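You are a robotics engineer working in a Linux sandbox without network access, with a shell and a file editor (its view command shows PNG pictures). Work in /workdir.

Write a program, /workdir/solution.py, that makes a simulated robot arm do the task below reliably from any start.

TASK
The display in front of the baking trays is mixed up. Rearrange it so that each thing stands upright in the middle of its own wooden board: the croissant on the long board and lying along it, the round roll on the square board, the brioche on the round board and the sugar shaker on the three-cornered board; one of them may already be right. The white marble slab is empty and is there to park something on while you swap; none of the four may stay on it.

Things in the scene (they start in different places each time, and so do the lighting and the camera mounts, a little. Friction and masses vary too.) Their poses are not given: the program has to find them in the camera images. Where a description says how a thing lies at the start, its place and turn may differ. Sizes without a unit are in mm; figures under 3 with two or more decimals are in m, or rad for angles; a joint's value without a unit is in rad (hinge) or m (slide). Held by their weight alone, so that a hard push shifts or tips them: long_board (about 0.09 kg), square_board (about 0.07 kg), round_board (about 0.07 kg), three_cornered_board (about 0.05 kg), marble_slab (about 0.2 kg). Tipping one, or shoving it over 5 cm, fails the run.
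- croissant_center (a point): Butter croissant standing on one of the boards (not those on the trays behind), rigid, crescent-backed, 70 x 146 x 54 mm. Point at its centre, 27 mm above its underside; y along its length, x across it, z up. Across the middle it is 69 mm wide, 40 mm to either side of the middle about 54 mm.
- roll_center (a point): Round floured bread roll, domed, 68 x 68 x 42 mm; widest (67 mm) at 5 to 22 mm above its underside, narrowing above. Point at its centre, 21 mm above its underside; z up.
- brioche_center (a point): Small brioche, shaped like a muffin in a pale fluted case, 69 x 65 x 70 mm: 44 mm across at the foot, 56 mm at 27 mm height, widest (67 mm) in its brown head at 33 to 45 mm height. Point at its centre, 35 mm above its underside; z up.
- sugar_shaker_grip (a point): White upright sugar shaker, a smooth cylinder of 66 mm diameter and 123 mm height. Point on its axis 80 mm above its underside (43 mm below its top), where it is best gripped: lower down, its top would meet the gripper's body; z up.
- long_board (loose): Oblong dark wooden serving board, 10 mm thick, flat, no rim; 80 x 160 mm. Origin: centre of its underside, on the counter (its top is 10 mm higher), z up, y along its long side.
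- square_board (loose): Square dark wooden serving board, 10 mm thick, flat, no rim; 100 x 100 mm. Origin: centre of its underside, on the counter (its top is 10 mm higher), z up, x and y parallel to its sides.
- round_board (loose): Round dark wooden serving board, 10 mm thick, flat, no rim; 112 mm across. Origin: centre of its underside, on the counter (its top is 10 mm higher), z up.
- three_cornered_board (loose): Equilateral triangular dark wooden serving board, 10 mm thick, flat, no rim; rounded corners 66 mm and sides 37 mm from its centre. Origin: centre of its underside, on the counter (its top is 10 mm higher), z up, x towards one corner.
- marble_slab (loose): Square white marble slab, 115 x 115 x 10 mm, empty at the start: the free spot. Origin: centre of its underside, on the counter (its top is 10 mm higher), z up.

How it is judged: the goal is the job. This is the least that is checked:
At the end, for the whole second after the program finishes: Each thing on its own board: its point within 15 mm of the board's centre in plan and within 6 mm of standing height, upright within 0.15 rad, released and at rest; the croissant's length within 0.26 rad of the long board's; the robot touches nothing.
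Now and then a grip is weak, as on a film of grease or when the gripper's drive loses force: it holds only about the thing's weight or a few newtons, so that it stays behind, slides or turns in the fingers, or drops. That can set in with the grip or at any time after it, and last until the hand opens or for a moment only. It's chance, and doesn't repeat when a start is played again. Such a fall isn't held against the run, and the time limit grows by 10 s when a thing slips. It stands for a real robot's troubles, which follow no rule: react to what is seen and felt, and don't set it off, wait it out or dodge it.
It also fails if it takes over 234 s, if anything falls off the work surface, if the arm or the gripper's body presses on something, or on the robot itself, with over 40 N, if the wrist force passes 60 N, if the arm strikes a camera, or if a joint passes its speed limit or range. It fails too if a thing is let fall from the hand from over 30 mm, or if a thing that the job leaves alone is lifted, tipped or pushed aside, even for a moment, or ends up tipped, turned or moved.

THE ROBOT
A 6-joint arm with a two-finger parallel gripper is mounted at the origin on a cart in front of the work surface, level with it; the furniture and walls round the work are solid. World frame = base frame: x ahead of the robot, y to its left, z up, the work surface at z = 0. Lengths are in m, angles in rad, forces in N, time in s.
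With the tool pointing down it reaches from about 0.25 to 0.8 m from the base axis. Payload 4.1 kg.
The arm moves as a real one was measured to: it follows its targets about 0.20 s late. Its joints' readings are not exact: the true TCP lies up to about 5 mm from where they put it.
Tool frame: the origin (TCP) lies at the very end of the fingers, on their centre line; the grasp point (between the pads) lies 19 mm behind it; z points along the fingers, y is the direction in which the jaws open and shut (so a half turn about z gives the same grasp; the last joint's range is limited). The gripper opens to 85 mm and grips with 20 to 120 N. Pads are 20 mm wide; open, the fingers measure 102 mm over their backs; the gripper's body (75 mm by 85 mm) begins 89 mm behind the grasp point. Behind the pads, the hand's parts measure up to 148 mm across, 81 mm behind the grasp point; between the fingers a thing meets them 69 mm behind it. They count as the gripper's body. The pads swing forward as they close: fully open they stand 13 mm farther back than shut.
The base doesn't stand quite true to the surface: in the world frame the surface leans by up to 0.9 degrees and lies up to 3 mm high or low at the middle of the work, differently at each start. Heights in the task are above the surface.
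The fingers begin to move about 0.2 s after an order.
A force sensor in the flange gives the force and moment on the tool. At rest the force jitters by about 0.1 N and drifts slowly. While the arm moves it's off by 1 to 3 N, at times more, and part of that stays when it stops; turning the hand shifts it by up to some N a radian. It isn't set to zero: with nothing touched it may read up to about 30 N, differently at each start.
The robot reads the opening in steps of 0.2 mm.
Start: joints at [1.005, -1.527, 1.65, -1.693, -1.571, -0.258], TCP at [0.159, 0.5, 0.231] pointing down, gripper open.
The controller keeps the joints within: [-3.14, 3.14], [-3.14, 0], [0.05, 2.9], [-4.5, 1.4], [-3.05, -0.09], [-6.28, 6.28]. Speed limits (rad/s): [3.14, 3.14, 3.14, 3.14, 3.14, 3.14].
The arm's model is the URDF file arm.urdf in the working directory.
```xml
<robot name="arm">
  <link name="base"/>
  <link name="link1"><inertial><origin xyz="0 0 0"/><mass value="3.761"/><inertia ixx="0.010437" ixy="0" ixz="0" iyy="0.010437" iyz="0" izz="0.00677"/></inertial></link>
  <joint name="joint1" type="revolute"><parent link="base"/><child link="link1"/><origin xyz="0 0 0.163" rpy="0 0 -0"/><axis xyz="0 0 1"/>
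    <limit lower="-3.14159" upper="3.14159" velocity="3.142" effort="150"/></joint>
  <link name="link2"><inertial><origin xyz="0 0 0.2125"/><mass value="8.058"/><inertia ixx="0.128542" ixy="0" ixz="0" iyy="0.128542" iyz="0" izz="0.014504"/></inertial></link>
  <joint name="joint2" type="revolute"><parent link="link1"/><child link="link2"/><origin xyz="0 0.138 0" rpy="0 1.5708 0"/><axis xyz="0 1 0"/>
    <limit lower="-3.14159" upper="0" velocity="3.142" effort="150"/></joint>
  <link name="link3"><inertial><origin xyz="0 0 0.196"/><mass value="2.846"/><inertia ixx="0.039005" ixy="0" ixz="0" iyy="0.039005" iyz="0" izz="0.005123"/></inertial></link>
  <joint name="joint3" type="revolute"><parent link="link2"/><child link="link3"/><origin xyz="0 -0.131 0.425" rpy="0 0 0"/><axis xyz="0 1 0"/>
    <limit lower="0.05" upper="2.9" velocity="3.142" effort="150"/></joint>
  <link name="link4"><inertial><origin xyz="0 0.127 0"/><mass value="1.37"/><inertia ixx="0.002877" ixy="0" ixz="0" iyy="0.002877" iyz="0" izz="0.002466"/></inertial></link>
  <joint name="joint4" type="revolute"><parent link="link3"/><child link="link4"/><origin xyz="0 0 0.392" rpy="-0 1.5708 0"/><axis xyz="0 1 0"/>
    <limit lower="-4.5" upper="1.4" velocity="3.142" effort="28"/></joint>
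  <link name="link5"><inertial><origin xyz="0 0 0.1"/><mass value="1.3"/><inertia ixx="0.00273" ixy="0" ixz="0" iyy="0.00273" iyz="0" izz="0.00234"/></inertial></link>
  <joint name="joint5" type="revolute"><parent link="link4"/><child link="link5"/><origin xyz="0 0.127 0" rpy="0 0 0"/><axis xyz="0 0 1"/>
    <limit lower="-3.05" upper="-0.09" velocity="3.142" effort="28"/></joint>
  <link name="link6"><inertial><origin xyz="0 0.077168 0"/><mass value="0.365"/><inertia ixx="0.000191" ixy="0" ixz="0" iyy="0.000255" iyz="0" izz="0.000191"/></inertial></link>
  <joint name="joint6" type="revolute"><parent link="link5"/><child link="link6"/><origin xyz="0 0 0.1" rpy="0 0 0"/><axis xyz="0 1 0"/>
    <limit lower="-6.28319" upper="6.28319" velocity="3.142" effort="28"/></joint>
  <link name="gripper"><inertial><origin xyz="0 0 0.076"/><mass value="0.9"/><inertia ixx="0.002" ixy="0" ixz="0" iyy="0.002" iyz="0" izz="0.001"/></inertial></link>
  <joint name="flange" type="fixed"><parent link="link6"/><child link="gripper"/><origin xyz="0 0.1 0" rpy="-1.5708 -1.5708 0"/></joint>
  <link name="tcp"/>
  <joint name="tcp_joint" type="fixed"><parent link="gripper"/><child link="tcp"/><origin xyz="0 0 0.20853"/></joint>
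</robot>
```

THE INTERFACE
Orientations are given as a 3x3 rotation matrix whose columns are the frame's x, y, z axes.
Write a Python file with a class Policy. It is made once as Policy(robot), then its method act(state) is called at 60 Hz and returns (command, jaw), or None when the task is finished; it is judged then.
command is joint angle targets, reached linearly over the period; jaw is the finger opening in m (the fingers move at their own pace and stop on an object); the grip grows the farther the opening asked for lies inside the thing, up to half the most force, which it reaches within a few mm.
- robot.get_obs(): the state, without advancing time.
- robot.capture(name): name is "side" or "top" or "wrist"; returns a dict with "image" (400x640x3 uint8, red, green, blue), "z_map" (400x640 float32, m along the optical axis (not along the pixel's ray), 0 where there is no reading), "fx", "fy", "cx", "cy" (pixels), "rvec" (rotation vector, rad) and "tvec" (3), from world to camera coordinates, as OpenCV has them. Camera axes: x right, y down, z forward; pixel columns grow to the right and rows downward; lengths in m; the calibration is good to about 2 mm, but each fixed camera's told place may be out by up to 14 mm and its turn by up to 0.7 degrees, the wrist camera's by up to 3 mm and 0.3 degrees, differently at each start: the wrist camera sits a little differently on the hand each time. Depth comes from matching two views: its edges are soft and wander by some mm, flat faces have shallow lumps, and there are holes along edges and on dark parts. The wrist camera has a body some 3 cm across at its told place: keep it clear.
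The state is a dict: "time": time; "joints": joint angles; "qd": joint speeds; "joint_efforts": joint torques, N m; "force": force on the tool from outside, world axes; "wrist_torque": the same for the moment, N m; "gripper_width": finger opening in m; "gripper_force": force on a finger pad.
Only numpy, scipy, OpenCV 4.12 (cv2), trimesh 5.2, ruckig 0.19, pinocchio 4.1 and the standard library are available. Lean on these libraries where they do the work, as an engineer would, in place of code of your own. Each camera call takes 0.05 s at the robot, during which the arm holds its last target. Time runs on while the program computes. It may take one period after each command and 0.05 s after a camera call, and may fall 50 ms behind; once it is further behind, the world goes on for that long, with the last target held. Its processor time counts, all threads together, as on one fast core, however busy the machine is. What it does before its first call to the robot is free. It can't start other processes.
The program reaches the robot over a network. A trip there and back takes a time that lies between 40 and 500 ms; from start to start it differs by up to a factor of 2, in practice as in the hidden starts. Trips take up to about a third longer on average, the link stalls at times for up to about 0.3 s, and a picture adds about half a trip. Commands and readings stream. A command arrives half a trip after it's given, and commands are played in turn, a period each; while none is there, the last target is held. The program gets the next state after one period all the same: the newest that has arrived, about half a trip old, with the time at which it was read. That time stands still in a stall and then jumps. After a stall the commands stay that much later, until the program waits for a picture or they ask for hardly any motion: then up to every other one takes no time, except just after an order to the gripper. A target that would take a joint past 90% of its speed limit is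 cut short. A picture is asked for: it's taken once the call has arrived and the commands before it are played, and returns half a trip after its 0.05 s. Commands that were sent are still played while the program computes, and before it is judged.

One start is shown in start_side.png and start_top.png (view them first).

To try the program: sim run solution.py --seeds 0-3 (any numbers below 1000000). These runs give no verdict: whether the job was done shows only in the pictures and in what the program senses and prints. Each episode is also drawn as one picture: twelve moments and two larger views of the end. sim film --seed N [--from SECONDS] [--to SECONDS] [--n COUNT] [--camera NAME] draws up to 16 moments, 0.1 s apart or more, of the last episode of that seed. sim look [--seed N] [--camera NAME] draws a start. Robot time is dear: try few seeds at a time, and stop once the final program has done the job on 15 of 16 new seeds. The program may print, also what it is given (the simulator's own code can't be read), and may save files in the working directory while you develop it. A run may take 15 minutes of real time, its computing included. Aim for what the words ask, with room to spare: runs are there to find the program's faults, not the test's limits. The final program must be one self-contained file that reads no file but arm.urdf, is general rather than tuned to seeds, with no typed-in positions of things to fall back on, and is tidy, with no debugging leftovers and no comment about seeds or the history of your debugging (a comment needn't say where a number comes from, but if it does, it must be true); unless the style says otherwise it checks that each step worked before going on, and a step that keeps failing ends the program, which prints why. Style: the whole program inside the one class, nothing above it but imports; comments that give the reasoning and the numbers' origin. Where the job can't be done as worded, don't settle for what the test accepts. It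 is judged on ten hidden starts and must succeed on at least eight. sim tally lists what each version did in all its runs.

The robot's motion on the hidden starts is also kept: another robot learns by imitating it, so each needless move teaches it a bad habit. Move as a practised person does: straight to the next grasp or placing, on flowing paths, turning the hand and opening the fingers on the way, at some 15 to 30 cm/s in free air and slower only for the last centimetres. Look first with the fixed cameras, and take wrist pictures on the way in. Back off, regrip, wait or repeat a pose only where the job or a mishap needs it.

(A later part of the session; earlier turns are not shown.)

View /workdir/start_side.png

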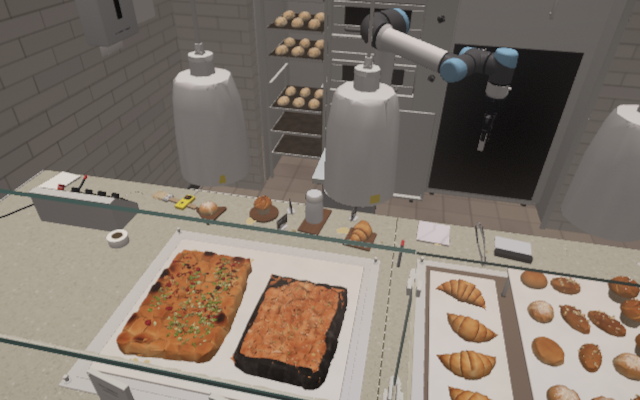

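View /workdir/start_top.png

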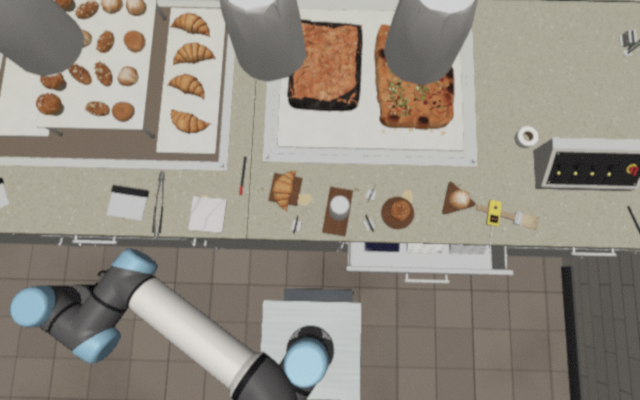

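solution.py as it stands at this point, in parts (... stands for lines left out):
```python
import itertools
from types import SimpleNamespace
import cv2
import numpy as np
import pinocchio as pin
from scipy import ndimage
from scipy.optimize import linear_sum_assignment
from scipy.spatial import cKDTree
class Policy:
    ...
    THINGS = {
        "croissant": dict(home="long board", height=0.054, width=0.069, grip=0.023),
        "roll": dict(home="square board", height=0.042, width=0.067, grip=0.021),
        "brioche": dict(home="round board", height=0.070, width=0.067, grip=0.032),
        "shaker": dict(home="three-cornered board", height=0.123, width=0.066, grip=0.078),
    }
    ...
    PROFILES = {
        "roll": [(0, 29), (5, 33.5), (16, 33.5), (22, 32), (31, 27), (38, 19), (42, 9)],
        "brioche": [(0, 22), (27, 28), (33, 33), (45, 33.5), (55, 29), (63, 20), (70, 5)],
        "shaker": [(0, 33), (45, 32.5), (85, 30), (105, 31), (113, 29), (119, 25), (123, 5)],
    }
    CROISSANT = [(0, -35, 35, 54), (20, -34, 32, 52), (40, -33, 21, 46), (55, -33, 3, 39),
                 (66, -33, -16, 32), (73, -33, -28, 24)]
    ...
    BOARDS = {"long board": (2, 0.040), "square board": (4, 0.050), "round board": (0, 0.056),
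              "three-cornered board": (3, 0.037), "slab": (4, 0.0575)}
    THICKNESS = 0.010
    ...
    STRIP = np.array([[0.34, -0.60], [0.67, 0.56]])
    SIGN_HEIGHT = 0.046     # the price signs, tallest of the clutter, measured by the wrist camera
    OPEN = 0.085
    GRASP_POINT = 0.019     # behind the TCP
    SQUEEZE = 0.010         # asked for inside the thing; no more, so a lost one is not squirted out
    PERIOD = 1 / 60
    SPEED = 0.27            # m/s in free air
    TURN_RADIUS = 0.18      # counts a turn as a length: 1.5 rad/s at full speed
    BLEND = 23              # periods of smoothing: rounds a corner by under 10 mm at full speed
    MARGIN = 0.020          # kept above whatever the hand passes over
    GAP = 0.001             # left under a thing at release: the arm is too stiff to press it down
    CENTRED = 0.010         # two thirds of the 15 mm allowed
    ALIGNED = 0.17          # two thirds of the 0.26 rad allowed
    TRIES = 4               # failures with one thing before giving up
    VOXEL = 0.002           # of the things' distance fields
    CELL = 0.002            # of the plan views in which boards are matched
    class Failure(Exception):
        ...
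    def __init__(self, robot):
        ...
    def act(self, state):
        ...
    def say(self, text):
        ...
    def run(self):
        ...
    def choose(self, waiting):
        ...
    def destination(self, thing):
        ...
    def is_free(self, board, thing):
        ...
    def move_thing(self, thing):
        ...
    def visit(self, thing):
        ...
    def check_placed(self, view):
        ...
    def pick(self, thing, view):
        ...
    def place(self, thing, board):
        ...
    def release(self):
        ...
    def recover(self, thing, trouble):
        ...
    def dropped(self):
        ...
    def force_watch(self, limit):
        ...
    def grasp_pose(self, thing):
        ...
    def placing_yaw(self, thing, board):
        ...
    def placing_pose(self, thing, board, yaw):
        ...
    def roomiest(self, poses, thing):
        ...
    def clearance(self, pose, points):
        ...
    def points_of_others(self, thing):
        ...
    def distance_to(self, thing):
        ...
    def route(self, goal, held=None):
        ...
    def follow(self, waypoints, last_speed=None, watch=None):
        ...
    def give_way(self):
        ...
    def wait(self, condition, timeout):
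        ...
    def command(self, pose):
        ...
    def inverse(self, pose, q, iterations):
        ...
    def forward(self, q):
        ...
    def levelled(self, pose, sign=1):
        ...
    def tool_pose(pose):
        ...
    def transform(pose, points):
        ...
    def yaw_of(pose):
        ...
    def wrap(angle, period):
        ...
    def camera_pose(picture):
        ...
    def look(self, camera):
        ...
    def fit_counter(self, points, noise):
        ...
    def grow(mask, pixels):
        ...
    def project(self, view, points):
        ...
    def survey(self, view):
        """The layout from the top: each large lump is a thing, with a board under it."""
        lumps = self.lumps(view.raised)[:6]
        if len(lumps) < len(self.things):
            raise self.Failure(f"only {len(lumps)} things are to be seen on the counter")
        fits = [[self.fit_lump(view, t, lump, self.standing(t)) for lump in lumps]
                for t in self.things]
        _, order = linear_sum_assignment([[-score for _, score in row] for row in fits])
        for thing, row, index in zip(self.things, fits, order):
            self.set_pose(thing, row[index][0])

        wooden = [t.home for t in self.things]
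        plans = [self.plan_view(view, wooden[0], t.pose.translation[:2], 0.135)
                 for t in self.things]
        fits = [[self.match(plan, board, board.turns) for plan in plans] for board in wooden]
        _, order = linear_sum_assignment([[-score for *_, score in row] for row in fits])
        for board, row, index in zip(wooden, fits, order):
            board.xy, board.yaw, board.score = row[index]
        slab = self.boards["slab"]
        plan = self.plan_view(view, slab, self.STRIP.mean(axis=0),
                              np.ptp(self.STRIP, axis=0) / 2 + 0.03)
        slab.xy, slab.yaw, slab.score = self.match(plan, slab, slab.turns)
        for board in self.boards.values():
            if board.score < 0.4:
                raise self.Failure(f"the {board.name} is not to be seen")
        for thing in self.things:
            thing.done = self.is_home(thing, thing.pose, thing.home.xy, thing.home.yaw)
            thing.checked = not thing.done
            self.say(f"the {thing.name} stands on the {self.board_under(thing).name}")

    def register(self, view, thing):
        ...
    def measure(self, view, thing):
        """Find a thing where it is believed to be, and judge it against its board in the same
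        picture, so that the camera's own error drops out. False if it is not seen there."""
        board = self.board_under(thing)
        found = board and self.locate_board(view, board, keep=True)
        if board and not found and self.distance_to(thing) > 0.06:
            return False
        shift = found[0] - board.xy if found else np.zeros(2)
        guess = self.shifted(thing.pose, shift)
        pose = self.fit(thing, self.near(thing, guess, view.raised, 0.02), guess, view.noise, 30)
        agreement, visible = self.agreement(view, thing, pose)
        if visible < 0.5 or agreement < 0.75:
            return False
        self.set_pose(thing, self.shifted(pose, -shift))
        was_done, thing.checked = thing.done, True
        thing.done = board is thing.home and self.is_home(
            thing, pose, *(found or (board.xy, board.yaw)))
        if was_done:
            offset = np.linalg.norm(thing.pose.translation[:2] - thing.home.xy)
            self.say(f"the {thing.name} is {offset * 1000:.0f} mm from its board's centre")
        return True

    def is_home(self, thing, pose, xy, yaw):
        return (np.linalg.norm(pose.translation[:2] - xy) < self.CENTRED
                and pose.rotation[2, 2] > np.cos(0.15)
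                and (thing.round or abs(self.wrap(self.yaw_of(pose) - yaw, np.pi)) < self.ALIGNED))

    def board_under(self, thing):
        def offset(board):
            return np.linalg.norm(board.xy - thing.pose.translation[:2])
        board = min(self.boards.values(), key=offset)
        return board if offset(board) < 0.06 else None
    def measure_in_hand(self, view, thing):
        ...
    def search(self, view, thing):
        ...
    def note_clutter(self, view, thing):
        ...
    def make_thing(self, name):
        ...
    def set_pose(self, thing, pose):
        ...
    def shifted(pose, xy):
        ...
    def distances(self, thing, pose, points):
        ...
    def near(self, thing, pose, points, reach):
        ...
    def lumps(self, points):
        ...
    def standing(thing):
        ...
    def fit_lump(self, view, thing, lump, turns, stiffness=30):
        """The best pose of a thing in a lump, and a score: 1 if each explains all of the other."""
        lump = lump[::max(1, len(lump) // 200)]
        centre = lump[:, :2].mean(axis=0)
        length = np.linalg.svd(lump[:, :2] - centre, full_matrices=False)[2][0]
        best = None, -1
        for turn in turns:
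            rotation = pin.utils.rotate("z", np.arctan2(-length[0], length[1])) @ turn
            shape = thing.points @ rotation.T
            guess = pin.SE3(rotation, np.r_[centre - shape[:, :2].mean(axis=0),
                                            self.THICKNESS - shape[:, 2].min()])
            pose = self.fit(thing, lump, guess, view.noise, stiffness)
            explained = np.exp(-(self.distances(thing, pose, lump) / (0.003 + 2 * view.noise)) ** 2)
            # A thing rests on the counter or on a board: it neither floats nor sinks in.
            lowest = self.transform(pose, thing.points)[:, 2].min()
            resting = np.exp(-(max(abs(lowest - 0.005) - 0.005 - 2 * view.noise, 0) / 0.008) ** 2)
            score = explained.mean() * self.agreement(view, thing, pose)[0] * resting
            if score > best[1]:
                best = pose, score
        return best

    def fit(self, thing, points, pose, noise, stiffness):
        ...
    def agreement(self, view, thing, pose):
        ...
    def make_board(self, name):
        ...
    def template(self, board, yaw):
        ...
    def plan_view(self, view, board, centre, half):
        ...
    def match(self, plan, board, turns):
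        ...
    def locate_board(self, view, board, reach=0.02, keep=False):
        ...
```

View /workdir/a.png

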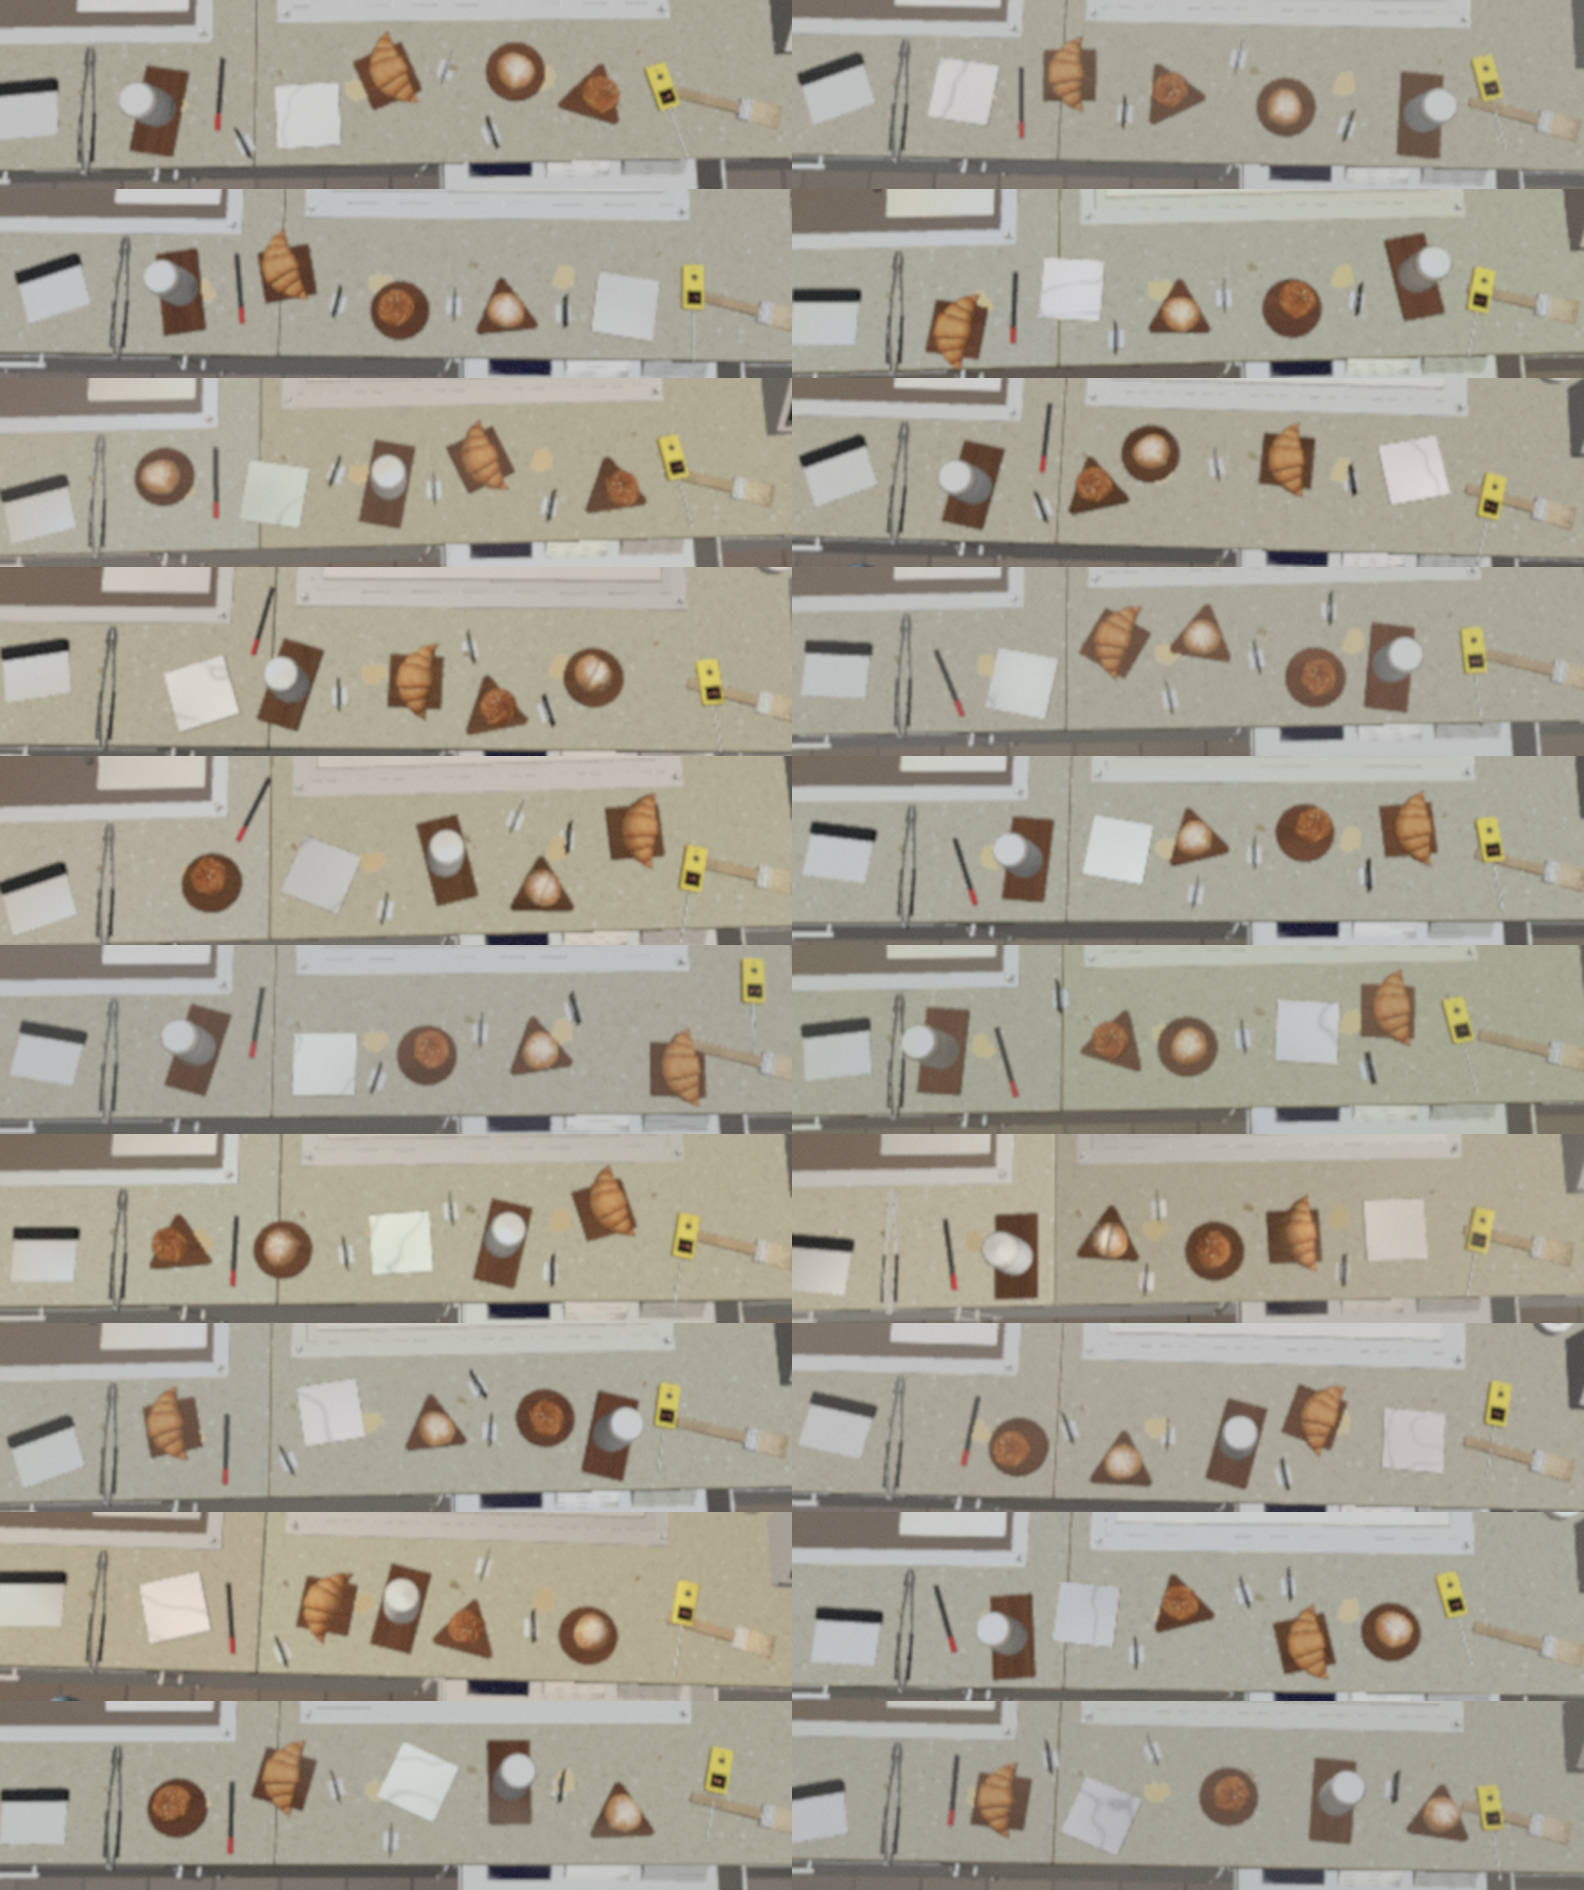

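```bash
cd /workdir; sed -i 's|lump = lump\[::max(1, len(lump) // 200)\]|lump = lump[::max(1, len(lump) // 200)].astype(float)|' solution.py; OMP_NUM_THREADS=1 python3 t1.py
```

View /workdir/a.png

```text
0.24 4 [0.956 0.979 0.997 0.982 0.957] [0.655 0.858 0.777 0.749] [('squ', 8), ('rou', 1), ('thr', 7), ('lon', 4)] [0.006 0.007 0.006 0.01 ]
0.25 4 [0.954 0.97  0.992 0.992 0.931] [0.627 0.847 0.618 0.819] [('squ', 8), ('rou', 1), ('thr', 7), ('lon', 6)] [0.009 0.006 0.005 0.009]
0.25 4 [0.962 0.967 0.993 0.973 0.956] [0.686 0.857 0.806 0.699] [('squ', 5), ('rou', 4), ('thr', 9), ('lon', 4)] [0.006 0.009 0.005 0.008]
0.25 4 [0.966 0.954 0.986 0.988 0.982] [0.738 0.861 0.759 0.864] [('squ', 2), ('thr', 6), ('rou', 12), ('lon', 2)] [0.003 0.007 0.001 0.004]
0.25 4 [0.97  0.991 0.999 0.973 0.973] [0.503 0.882 0.773 0.886] [('squ', 10), ('thr', 5), ('rou', 5), ('lon', 5)] [0.007 0.009 0.003 0.009]
0.25 4 [0.943 0.982 0.988 0.99  0.983] [0.79  0.892 0.631 0.896] [('squ', 6), ('rou', 2), ('thr', 9), ('lon', 6)] [0.004 0.01  0.008 0.01 ]
0.25 4 [0.929 0.969 0.989 0.978 0.972] [0.575 0.919 0.741 0.797] [('squ', 11), ('rou', 9), ('thr', 2), ('lon', 4)] [0.006 0.008 0.006 0.009]
0.25 4 [0.958 0.97  0.973 0.92  0.985] [0.691 0.911 0.724 0.785] [('squ', 13), ('rou', 4), ('thr', 6), ('lon', 2)] [0.003 0.007 0.007 0.008]
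0.26 4 [0.943 0.979 0.986 0.991 0.995] [0.723 0.78  0.795 0.743] [('squ', 4), ('thr', 3), ('rou', 5), ('lon', 7)] [0.007 0.008 0.01  0.007]
0.25 4 [0.97  0.97  0.985 0.957 0.98 ] [0.657 0.931 0.725 0.78 ] [('squ', 6), ('thr', 6), ('rou', 11), ('lon', 5)] [0.007 0.009 0.009 0.009]
0.24 4 [0.969 0.964 0.997 0.989 0.983] [0.707 0.914 0.778 0.892] [('squ', 0), ('rou', 7), ('thr', 9), ('lon', 8)] [0.006 0.009 0.006 0.008]
0.25 4 [0.978 0.973 0.978 0.974 0.95 ] [0.535 0.855 0.747 0.64 ] [('squ', 2), ('rou', 4), ('thr', 1), ('lon', 6)] [0.007 0.011 0.007 0.009]
0.25 4 [0.968 0.978 0.994 0.994 0.971] [0.648 0.876 0.885 0.727] [('squ', 10), ('rou', 7), ('thr', 3), ('lon', 5)] [0.009 0.009 0.008 0.011]
0.25 4 [0.958 0.975 0.992 0.957 0.971] [0.722 0.733 0.834 0.805] [('squ', 6), ('thr', 9), ('rou', 3), ('lon', 3)] [0.005 0.009 0.009 0.008]
0.25 4 [0.986 0.996 0.994 0.986 0.961] [0.767 0.878 0.648 0.757] [('squ', 3), ('thr', 5), ('rou', 11), ('lon', 6)] [0.007 0.01  0.006 0.008]
0.25 4 [0.995 0.988 0.997 0.974 0.965] [0.716 0.923 0.861 0.82 ] [('squ', 11), ('thr', 6), ('rou', 14), ('lon', 9)] [0.005 0.007 0.002 0.009]
0.25 4 [0.97  0.937 0.986 0.935 0.953] [0.744 0.86  0.74  0.897] [('squ', 5), ('thr', 8), ('rou', 8), ('lon', 4)] [0.007 0.008 0.005 0.008]
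0.25 4 [0.983 0.97  0.968 0.973 0.976] [0.687 0.844 0.424 0.691] [('squ', 1), ('rou', 5), ('thr', 8), ('lon', 4)] [0.009 0.012 0.005 0.01 ]
0.25 4 [0.948 0.991 0.993 0.976 0.964] [0.646 0.903 0.682 0.816] [('squ', 9), ('rou', 3), ('thr', 9), ('lon', 5)] [0.007 0.013 0.01  0.01 ]
0.24 4 [0.982 0.973 0.99  0.987 0.979] [0.665 0.899 0.686 0.731] [('squ', 5), ('thr', 5), ('rou', 6), ('lon', 2)] [0.005 0.008 0.008 0.012]
0.24 4 [0.955 0.974 0.99  0.983 0.993] [0.77  0.911 0.789 0.722] [('squ', 6), ('thr', 5), ('rou', 11), ('lon', 1)] [0.005 0.008 0.004 0.006]
0.25 4 [0.95  0.961 0.988 0.961 0.988] [0.641 0.837 0.763 0.768] [('squ', 7), ('thr', 5), ('rou', 10), ('lon', 5)] [0.005 0.011 0.008 0.009]
0.24 4 [0.931 0.984 0.997 0.946 0.977] [0.609 0.873 0.603 0.813] [('squ', 5), ('rou', 1), ('thr', 7), ('lon', 2)] [0.006 0.006 0.004 0.009]
0.26 4 [0.989 0.973 0.992 0.952 0.968] [0.721 0.882 0.588 0.773] [('squ', 4), ('rou', 2), ('thr', 3), ('lon', 1)] [0.007 0.012 0.005 0.009]
0.26 4 [0.975 0.993 0.996 0.946 0.949] [0.66  0.925 0.632 0.831] [('squ', 5), ('thr', 5), ('rou', 7), ('lon', 4)] [0.006 0.01  0.006 0.009]
0.26 4 [0.979 0.965 0.994 0.989 0.981] [0.71  0.911 0.754 0.821] [('squ', 6), ('thr', 8), ('rou', 3), ('lon', 7)] [0.006 0.009 0.008 0.009]
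```

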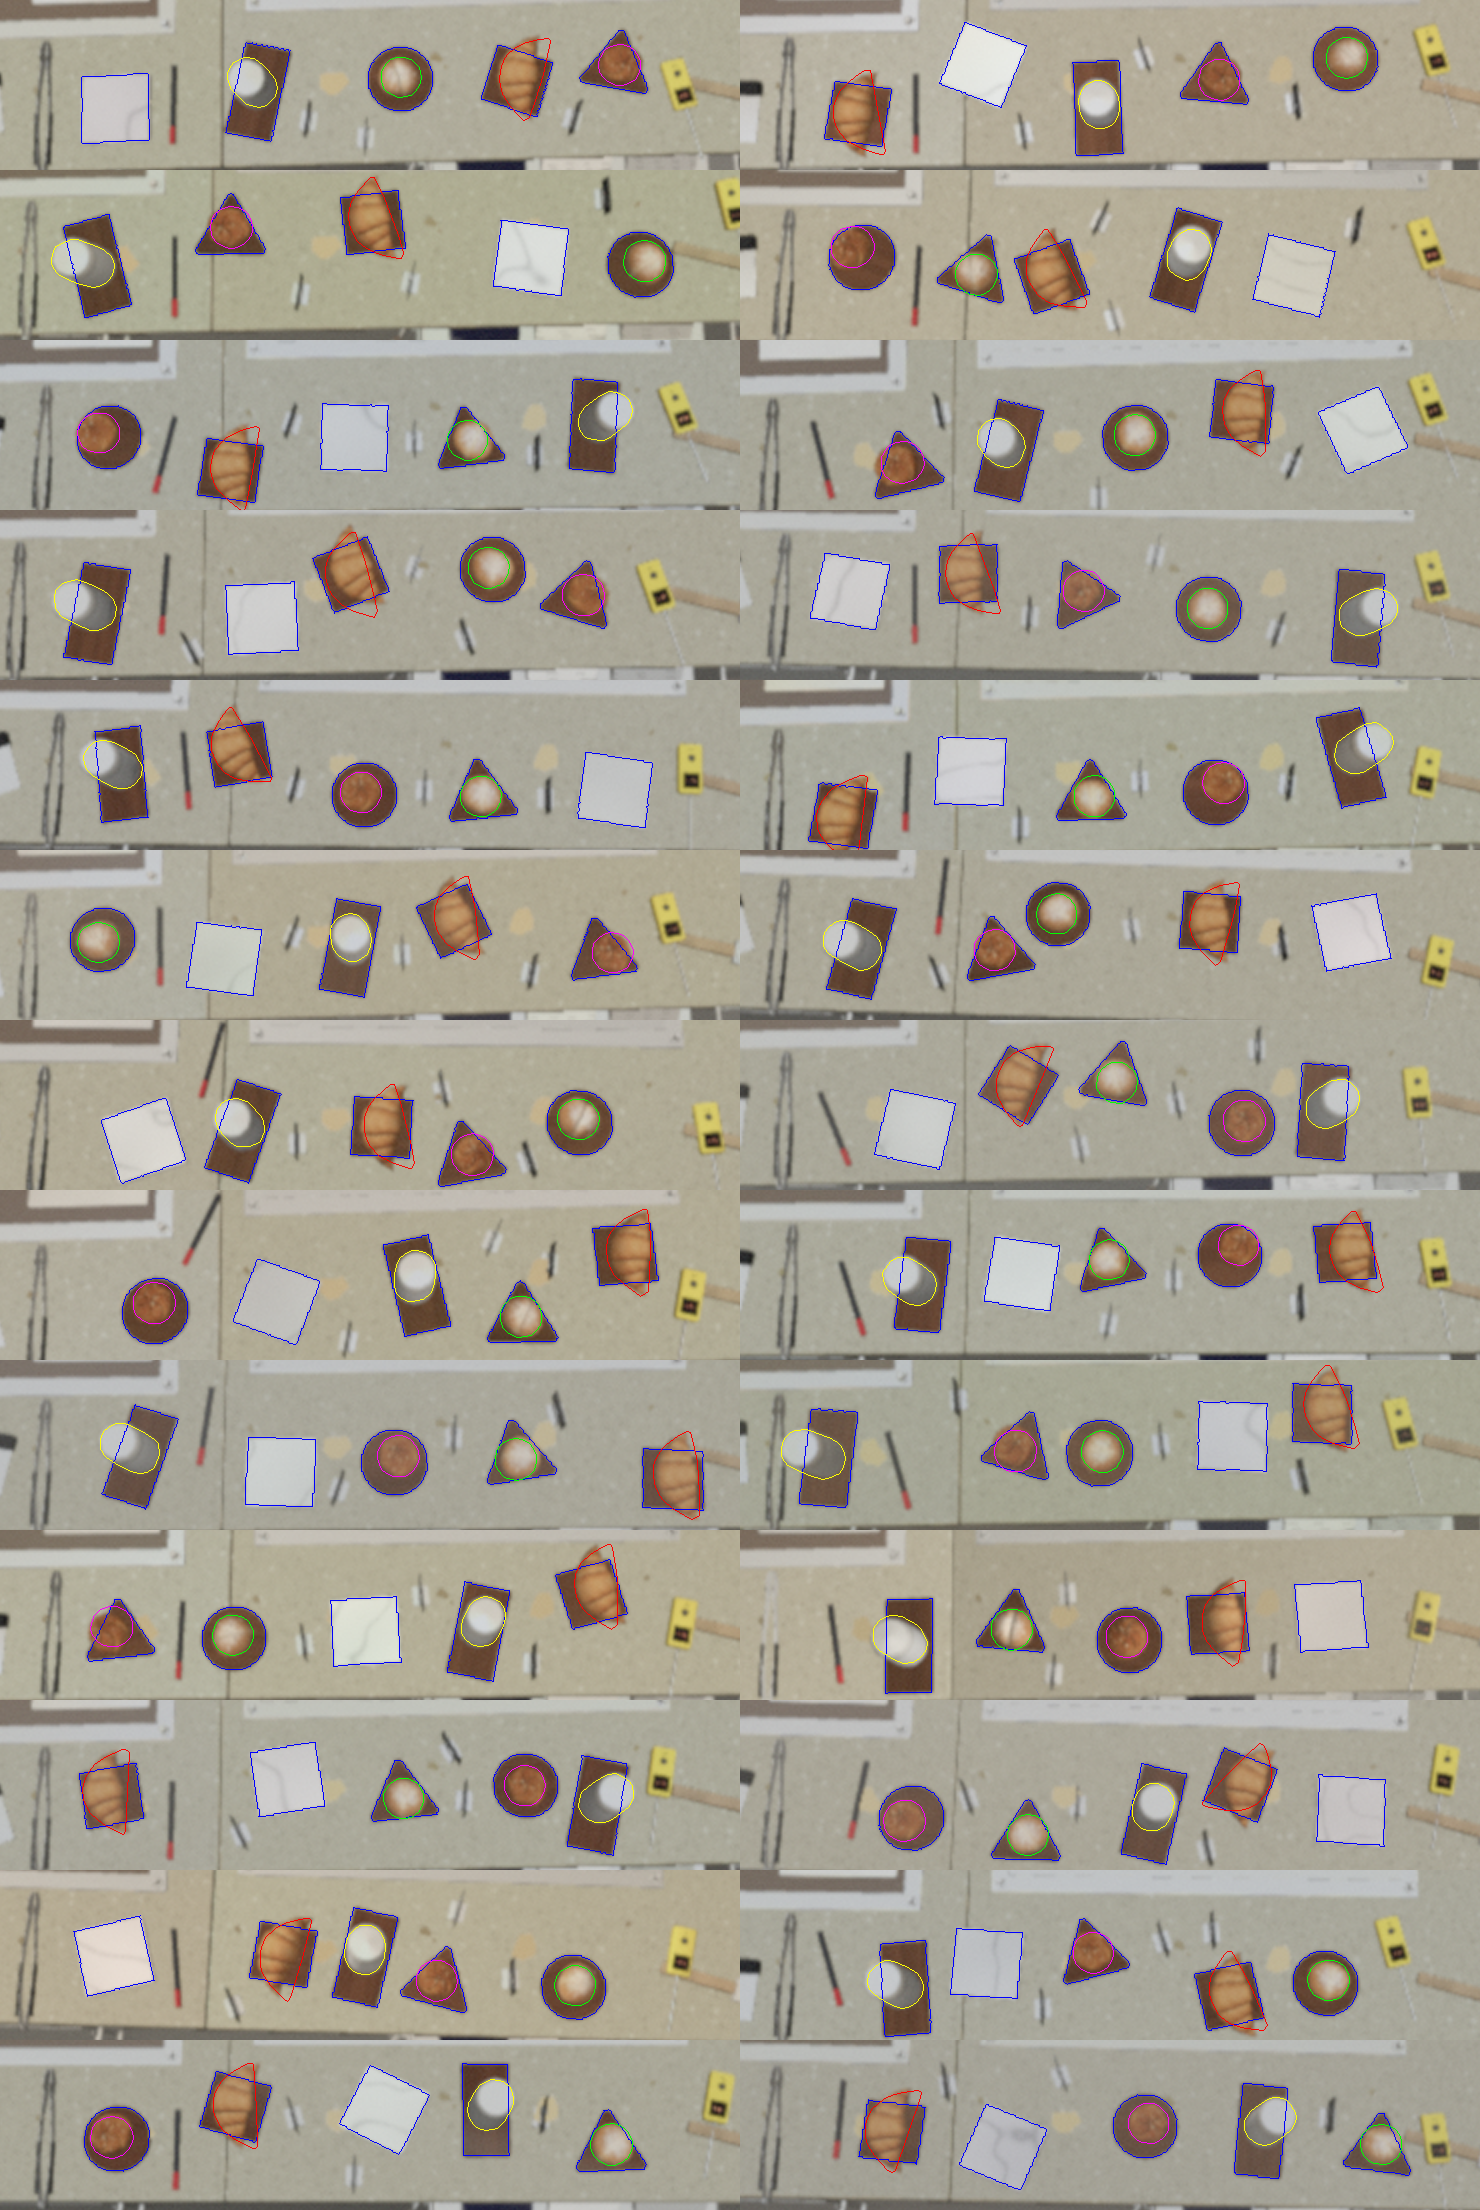

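```bash
cd /workdir; python3 - <<'E'
s=open('solution.py').read()
s=s.replace('''        pose = self.fit(thing, self.near(thing, guess, view.raised, 0.02), guess, view.noise, 30)
        agreement, visible''','''        pose = guess
        for reach in (0.025, 0.012):
            pose = self.fit(thing, self.near(thing, pose, view.raised, reach), pose, view.noise, 30)
        agreement, visible''')
s=s.replace('''            thing, pose, *(found or (board.xy, board.yaw)))''','''            thing, pose, *(found or (board.xy, board.yaw)), view)''')
s=s.replace('''    def is_home(self, thing, pose, xy, yaw):
        return (np.linalg.norm(pose.translation[:2] - xy) < self.CENTRED
                and pose.rotation[2, 2] > np.cos(0.15)
                and (thing.round or abs(self.wrap(self.yaw_of(pose) - yaw, np.pi)) < self.ALIGNED))
''','''    def is_home(self, thing, pose, xy, yaw, view):
        """The top camera's depth misplaces things by up to 10 mm and 0.3 rad: it gets leeway."""
        leeway = (0, 0) if view.wrist else (0.010, 0.3)
        turned = 0 if thing.round else abs(self.wrap(self.yaw_of(pose) - yaw, np.pi))
        return (np.linalg.norm(pose.translation[:2] - xy) < self.CENTRED + leeway[0]
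                and pose.rotation[2, 2] > np.cos(0.15) and turned < self.ALIGNED + leeway[1])
''')
s=s.replace("thing.home.xy, thing.home.yaw)\n","thing.home.xy, thing.home.yaw, view)\n")
open('solution.py','w').write(s)
E
cat > devtail.py <<'E'


import pickle, time, os
_Base = Policy
class Policy(_Base):
    def __init__(s, robot):
        s.log=[]; s.pics=[]; s.notes=[]; s.tag='%d'%(time.time()*1e3%1e9)
        class R:
            def capture(_,n):
                c=robot.capture(n); s.pics.append(dict(c,name=n,t=s.state['time'],pose=s.pose.copy(),state=s.state,k=len(s.log))); return c
        super().__init__(R())
    def act(s,st):
        t=time.process_time()
        try: c=super().act(st)
        except Exception:
            import traceback; print(traceback.format_exc()); c=None
        s.log.append((st,s.pose.copy(),s.jaw,time.process_time()-t))
        if c is None:
            print('tag',s.tag); pickle.dump(dict(log=s.log,pics=s.pics),open('data/r_%s.pkl'%s.tag,'wb'))
        return c
    def measure(s,view,thing):
        s.ag=None; p=thing.pose.translation.copy(); r=super().measure(view,thing)
        if VERB: s.say('   measure %s %s %s %s d=%.2f z=%.4f moved %s'%(thing.name,'W' if view.wrist else 'T',r,s.ag,s.distance_to(thing),thing.pose.translation[2],np.round(1e3*(thing.pose.translation-p),1))); 
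        return r
    def agreement(s,*a):
        r=super().agreement(*a); s.ag=np.round(r,2); return r
    def measure_in_hand(s,view,thing):
        g=s.grasp.copy(); r=super().measure_in_hand(view,thing)
        if VERB or r is not False: s.say('   inhand %s %s d=%s rot=%s w=%.4f f=%.0f'%(r,s.ag,np.round(1e3*(s.grasp.translation-g.translation),1),np.round(pin.log3(s.grasp.rotation@g.rotation.T),2),s.state['gripper_width'],s.state['gripper_force']))
        return r
    def give_way(s):
        s.say('   touch at %s'%np.round(s.levelled(s.pose),3)); yield from super().give_way()
E
cat > mk.sh <<'E'
#!/bin/bash
(cat solution.py; echo; echo "VERB=${1:-0}"; cat devtail.py; [ -n "$2" ] && cat $2) > dev.py; true
E
chmod +x mk.sh; ./mk.sh 1; sim run dev.py --seeds 0
```

```text
seed 0: stopped at 21.36 s: the force at the wrist passed 60 N (21.36 s, 0.28 s of it while the program computed)
  peaks (forces smoothed over 0.04 s; joint_speed as a share of its limit): {'wrist_N': 74.54, 'joint_speed': 0.39}
  printed:
      0.0 s  the croissant stands on the square board
      0.0 s  the roll stands on the three-cornered board
      0.0 s  the brioche stands on the round board
      0.0 s  the shaker stands on the long board
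      3.1 s     measure roll W True [0.97 0.99] d=0.01 z=0.0103 moved [7.1 6.5 2.6]
      3.1 s  the brioche is 12 mm from its board's centre
      3.1 s     measure brioche W True [0.97 0.99] d=0.21 z=0.0081 moved [-3.9  3.2  5.4]
      3.1 s  roll to the slab
      8.3 s     inhand False [0.98 0.99] d=[-0.3  1.   1.5] rot=[-0.  0. -0.] w=0.0637 f=66
     11.7 s     measure shaker W True [1. 1.] d=0.01 z=0.0096 moved [ 6.  -1.2  3.5]
     11.7 s     measure roll W True [0.97 1.  ] d=0.18 z=0.0101 moved [ 1.3  3.1 -0.9]
     11.7 s  shaker to the three-cornered board
     15.9 s     inhand False [1. 1.] d=[0.5 1.9 1. ] rot=[ 0. -0. -0.] w=0.0588 f=65
     19.8 s     measure croissant W True [0.85 0.98] d=0.01 z=0.0079 moved [-5.1  4.3  0.5]
     19.8 s  the shaker is 4 mm from its board's centre
     19.8 s     measure shaker W True [1.   0.56] d=0.12 z=0.0146 moved [-1.6  3.8  3.5]
     19.8 s  croissant to the long board
seed 0 drawn, picture: /workdir/pics/film_27_0.png
1 run
```

View /workdir/pics/film_27_0.png

```bash
cd /workdir; sim film --seed 0 --from 19.6 --to 21.4 --n 9 --camera wrist; ls -t data | head -2
```

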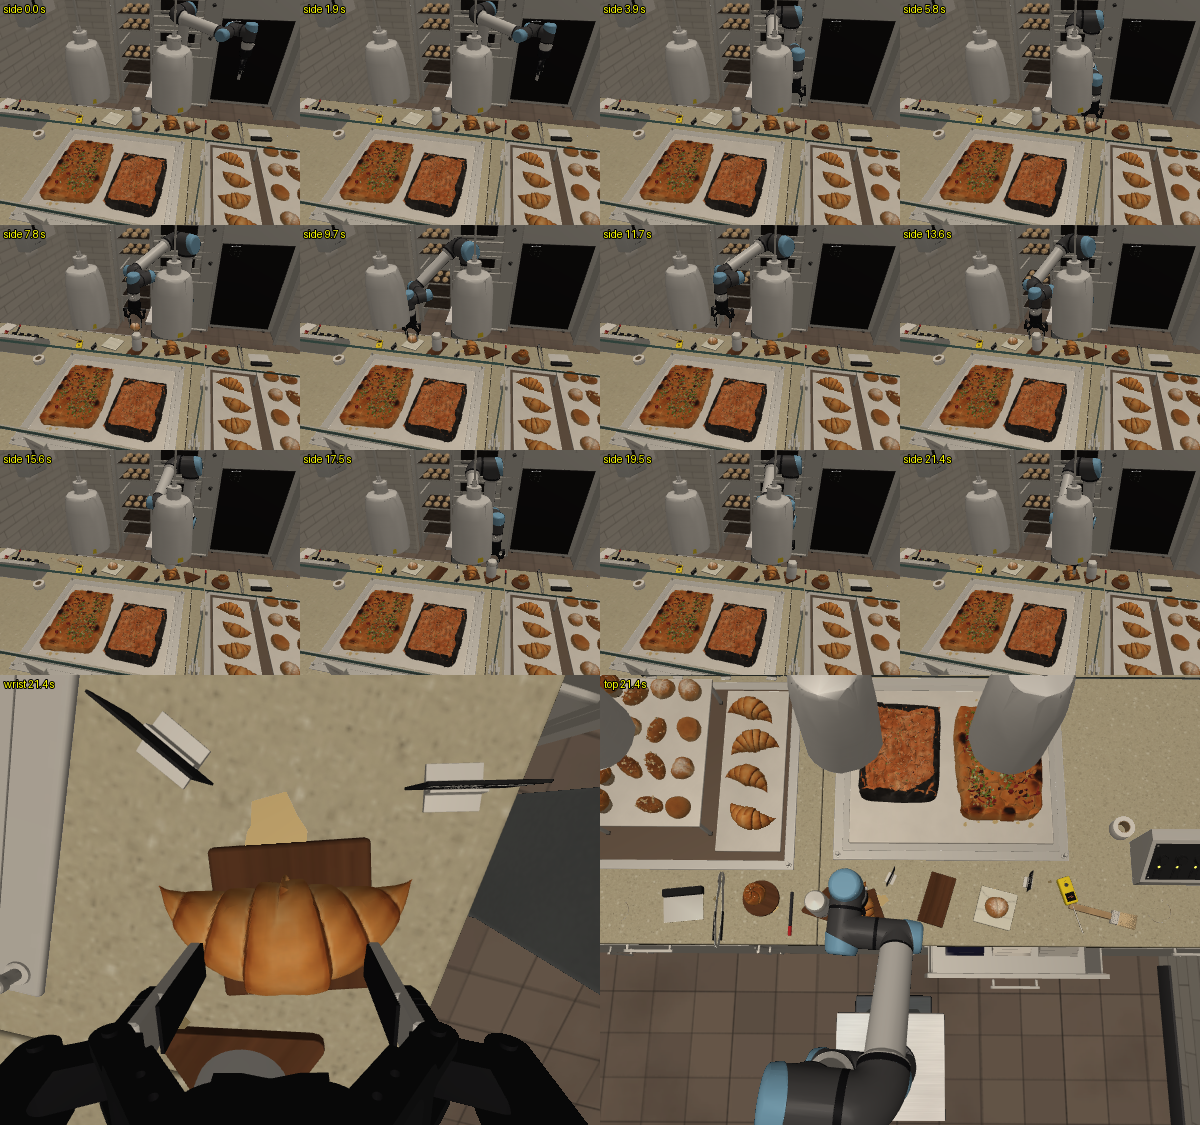

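```text
picture: /workdir/pics/part_0_0.png
t_1799221377145427.pkl
t_1799221374709048.pkl
```

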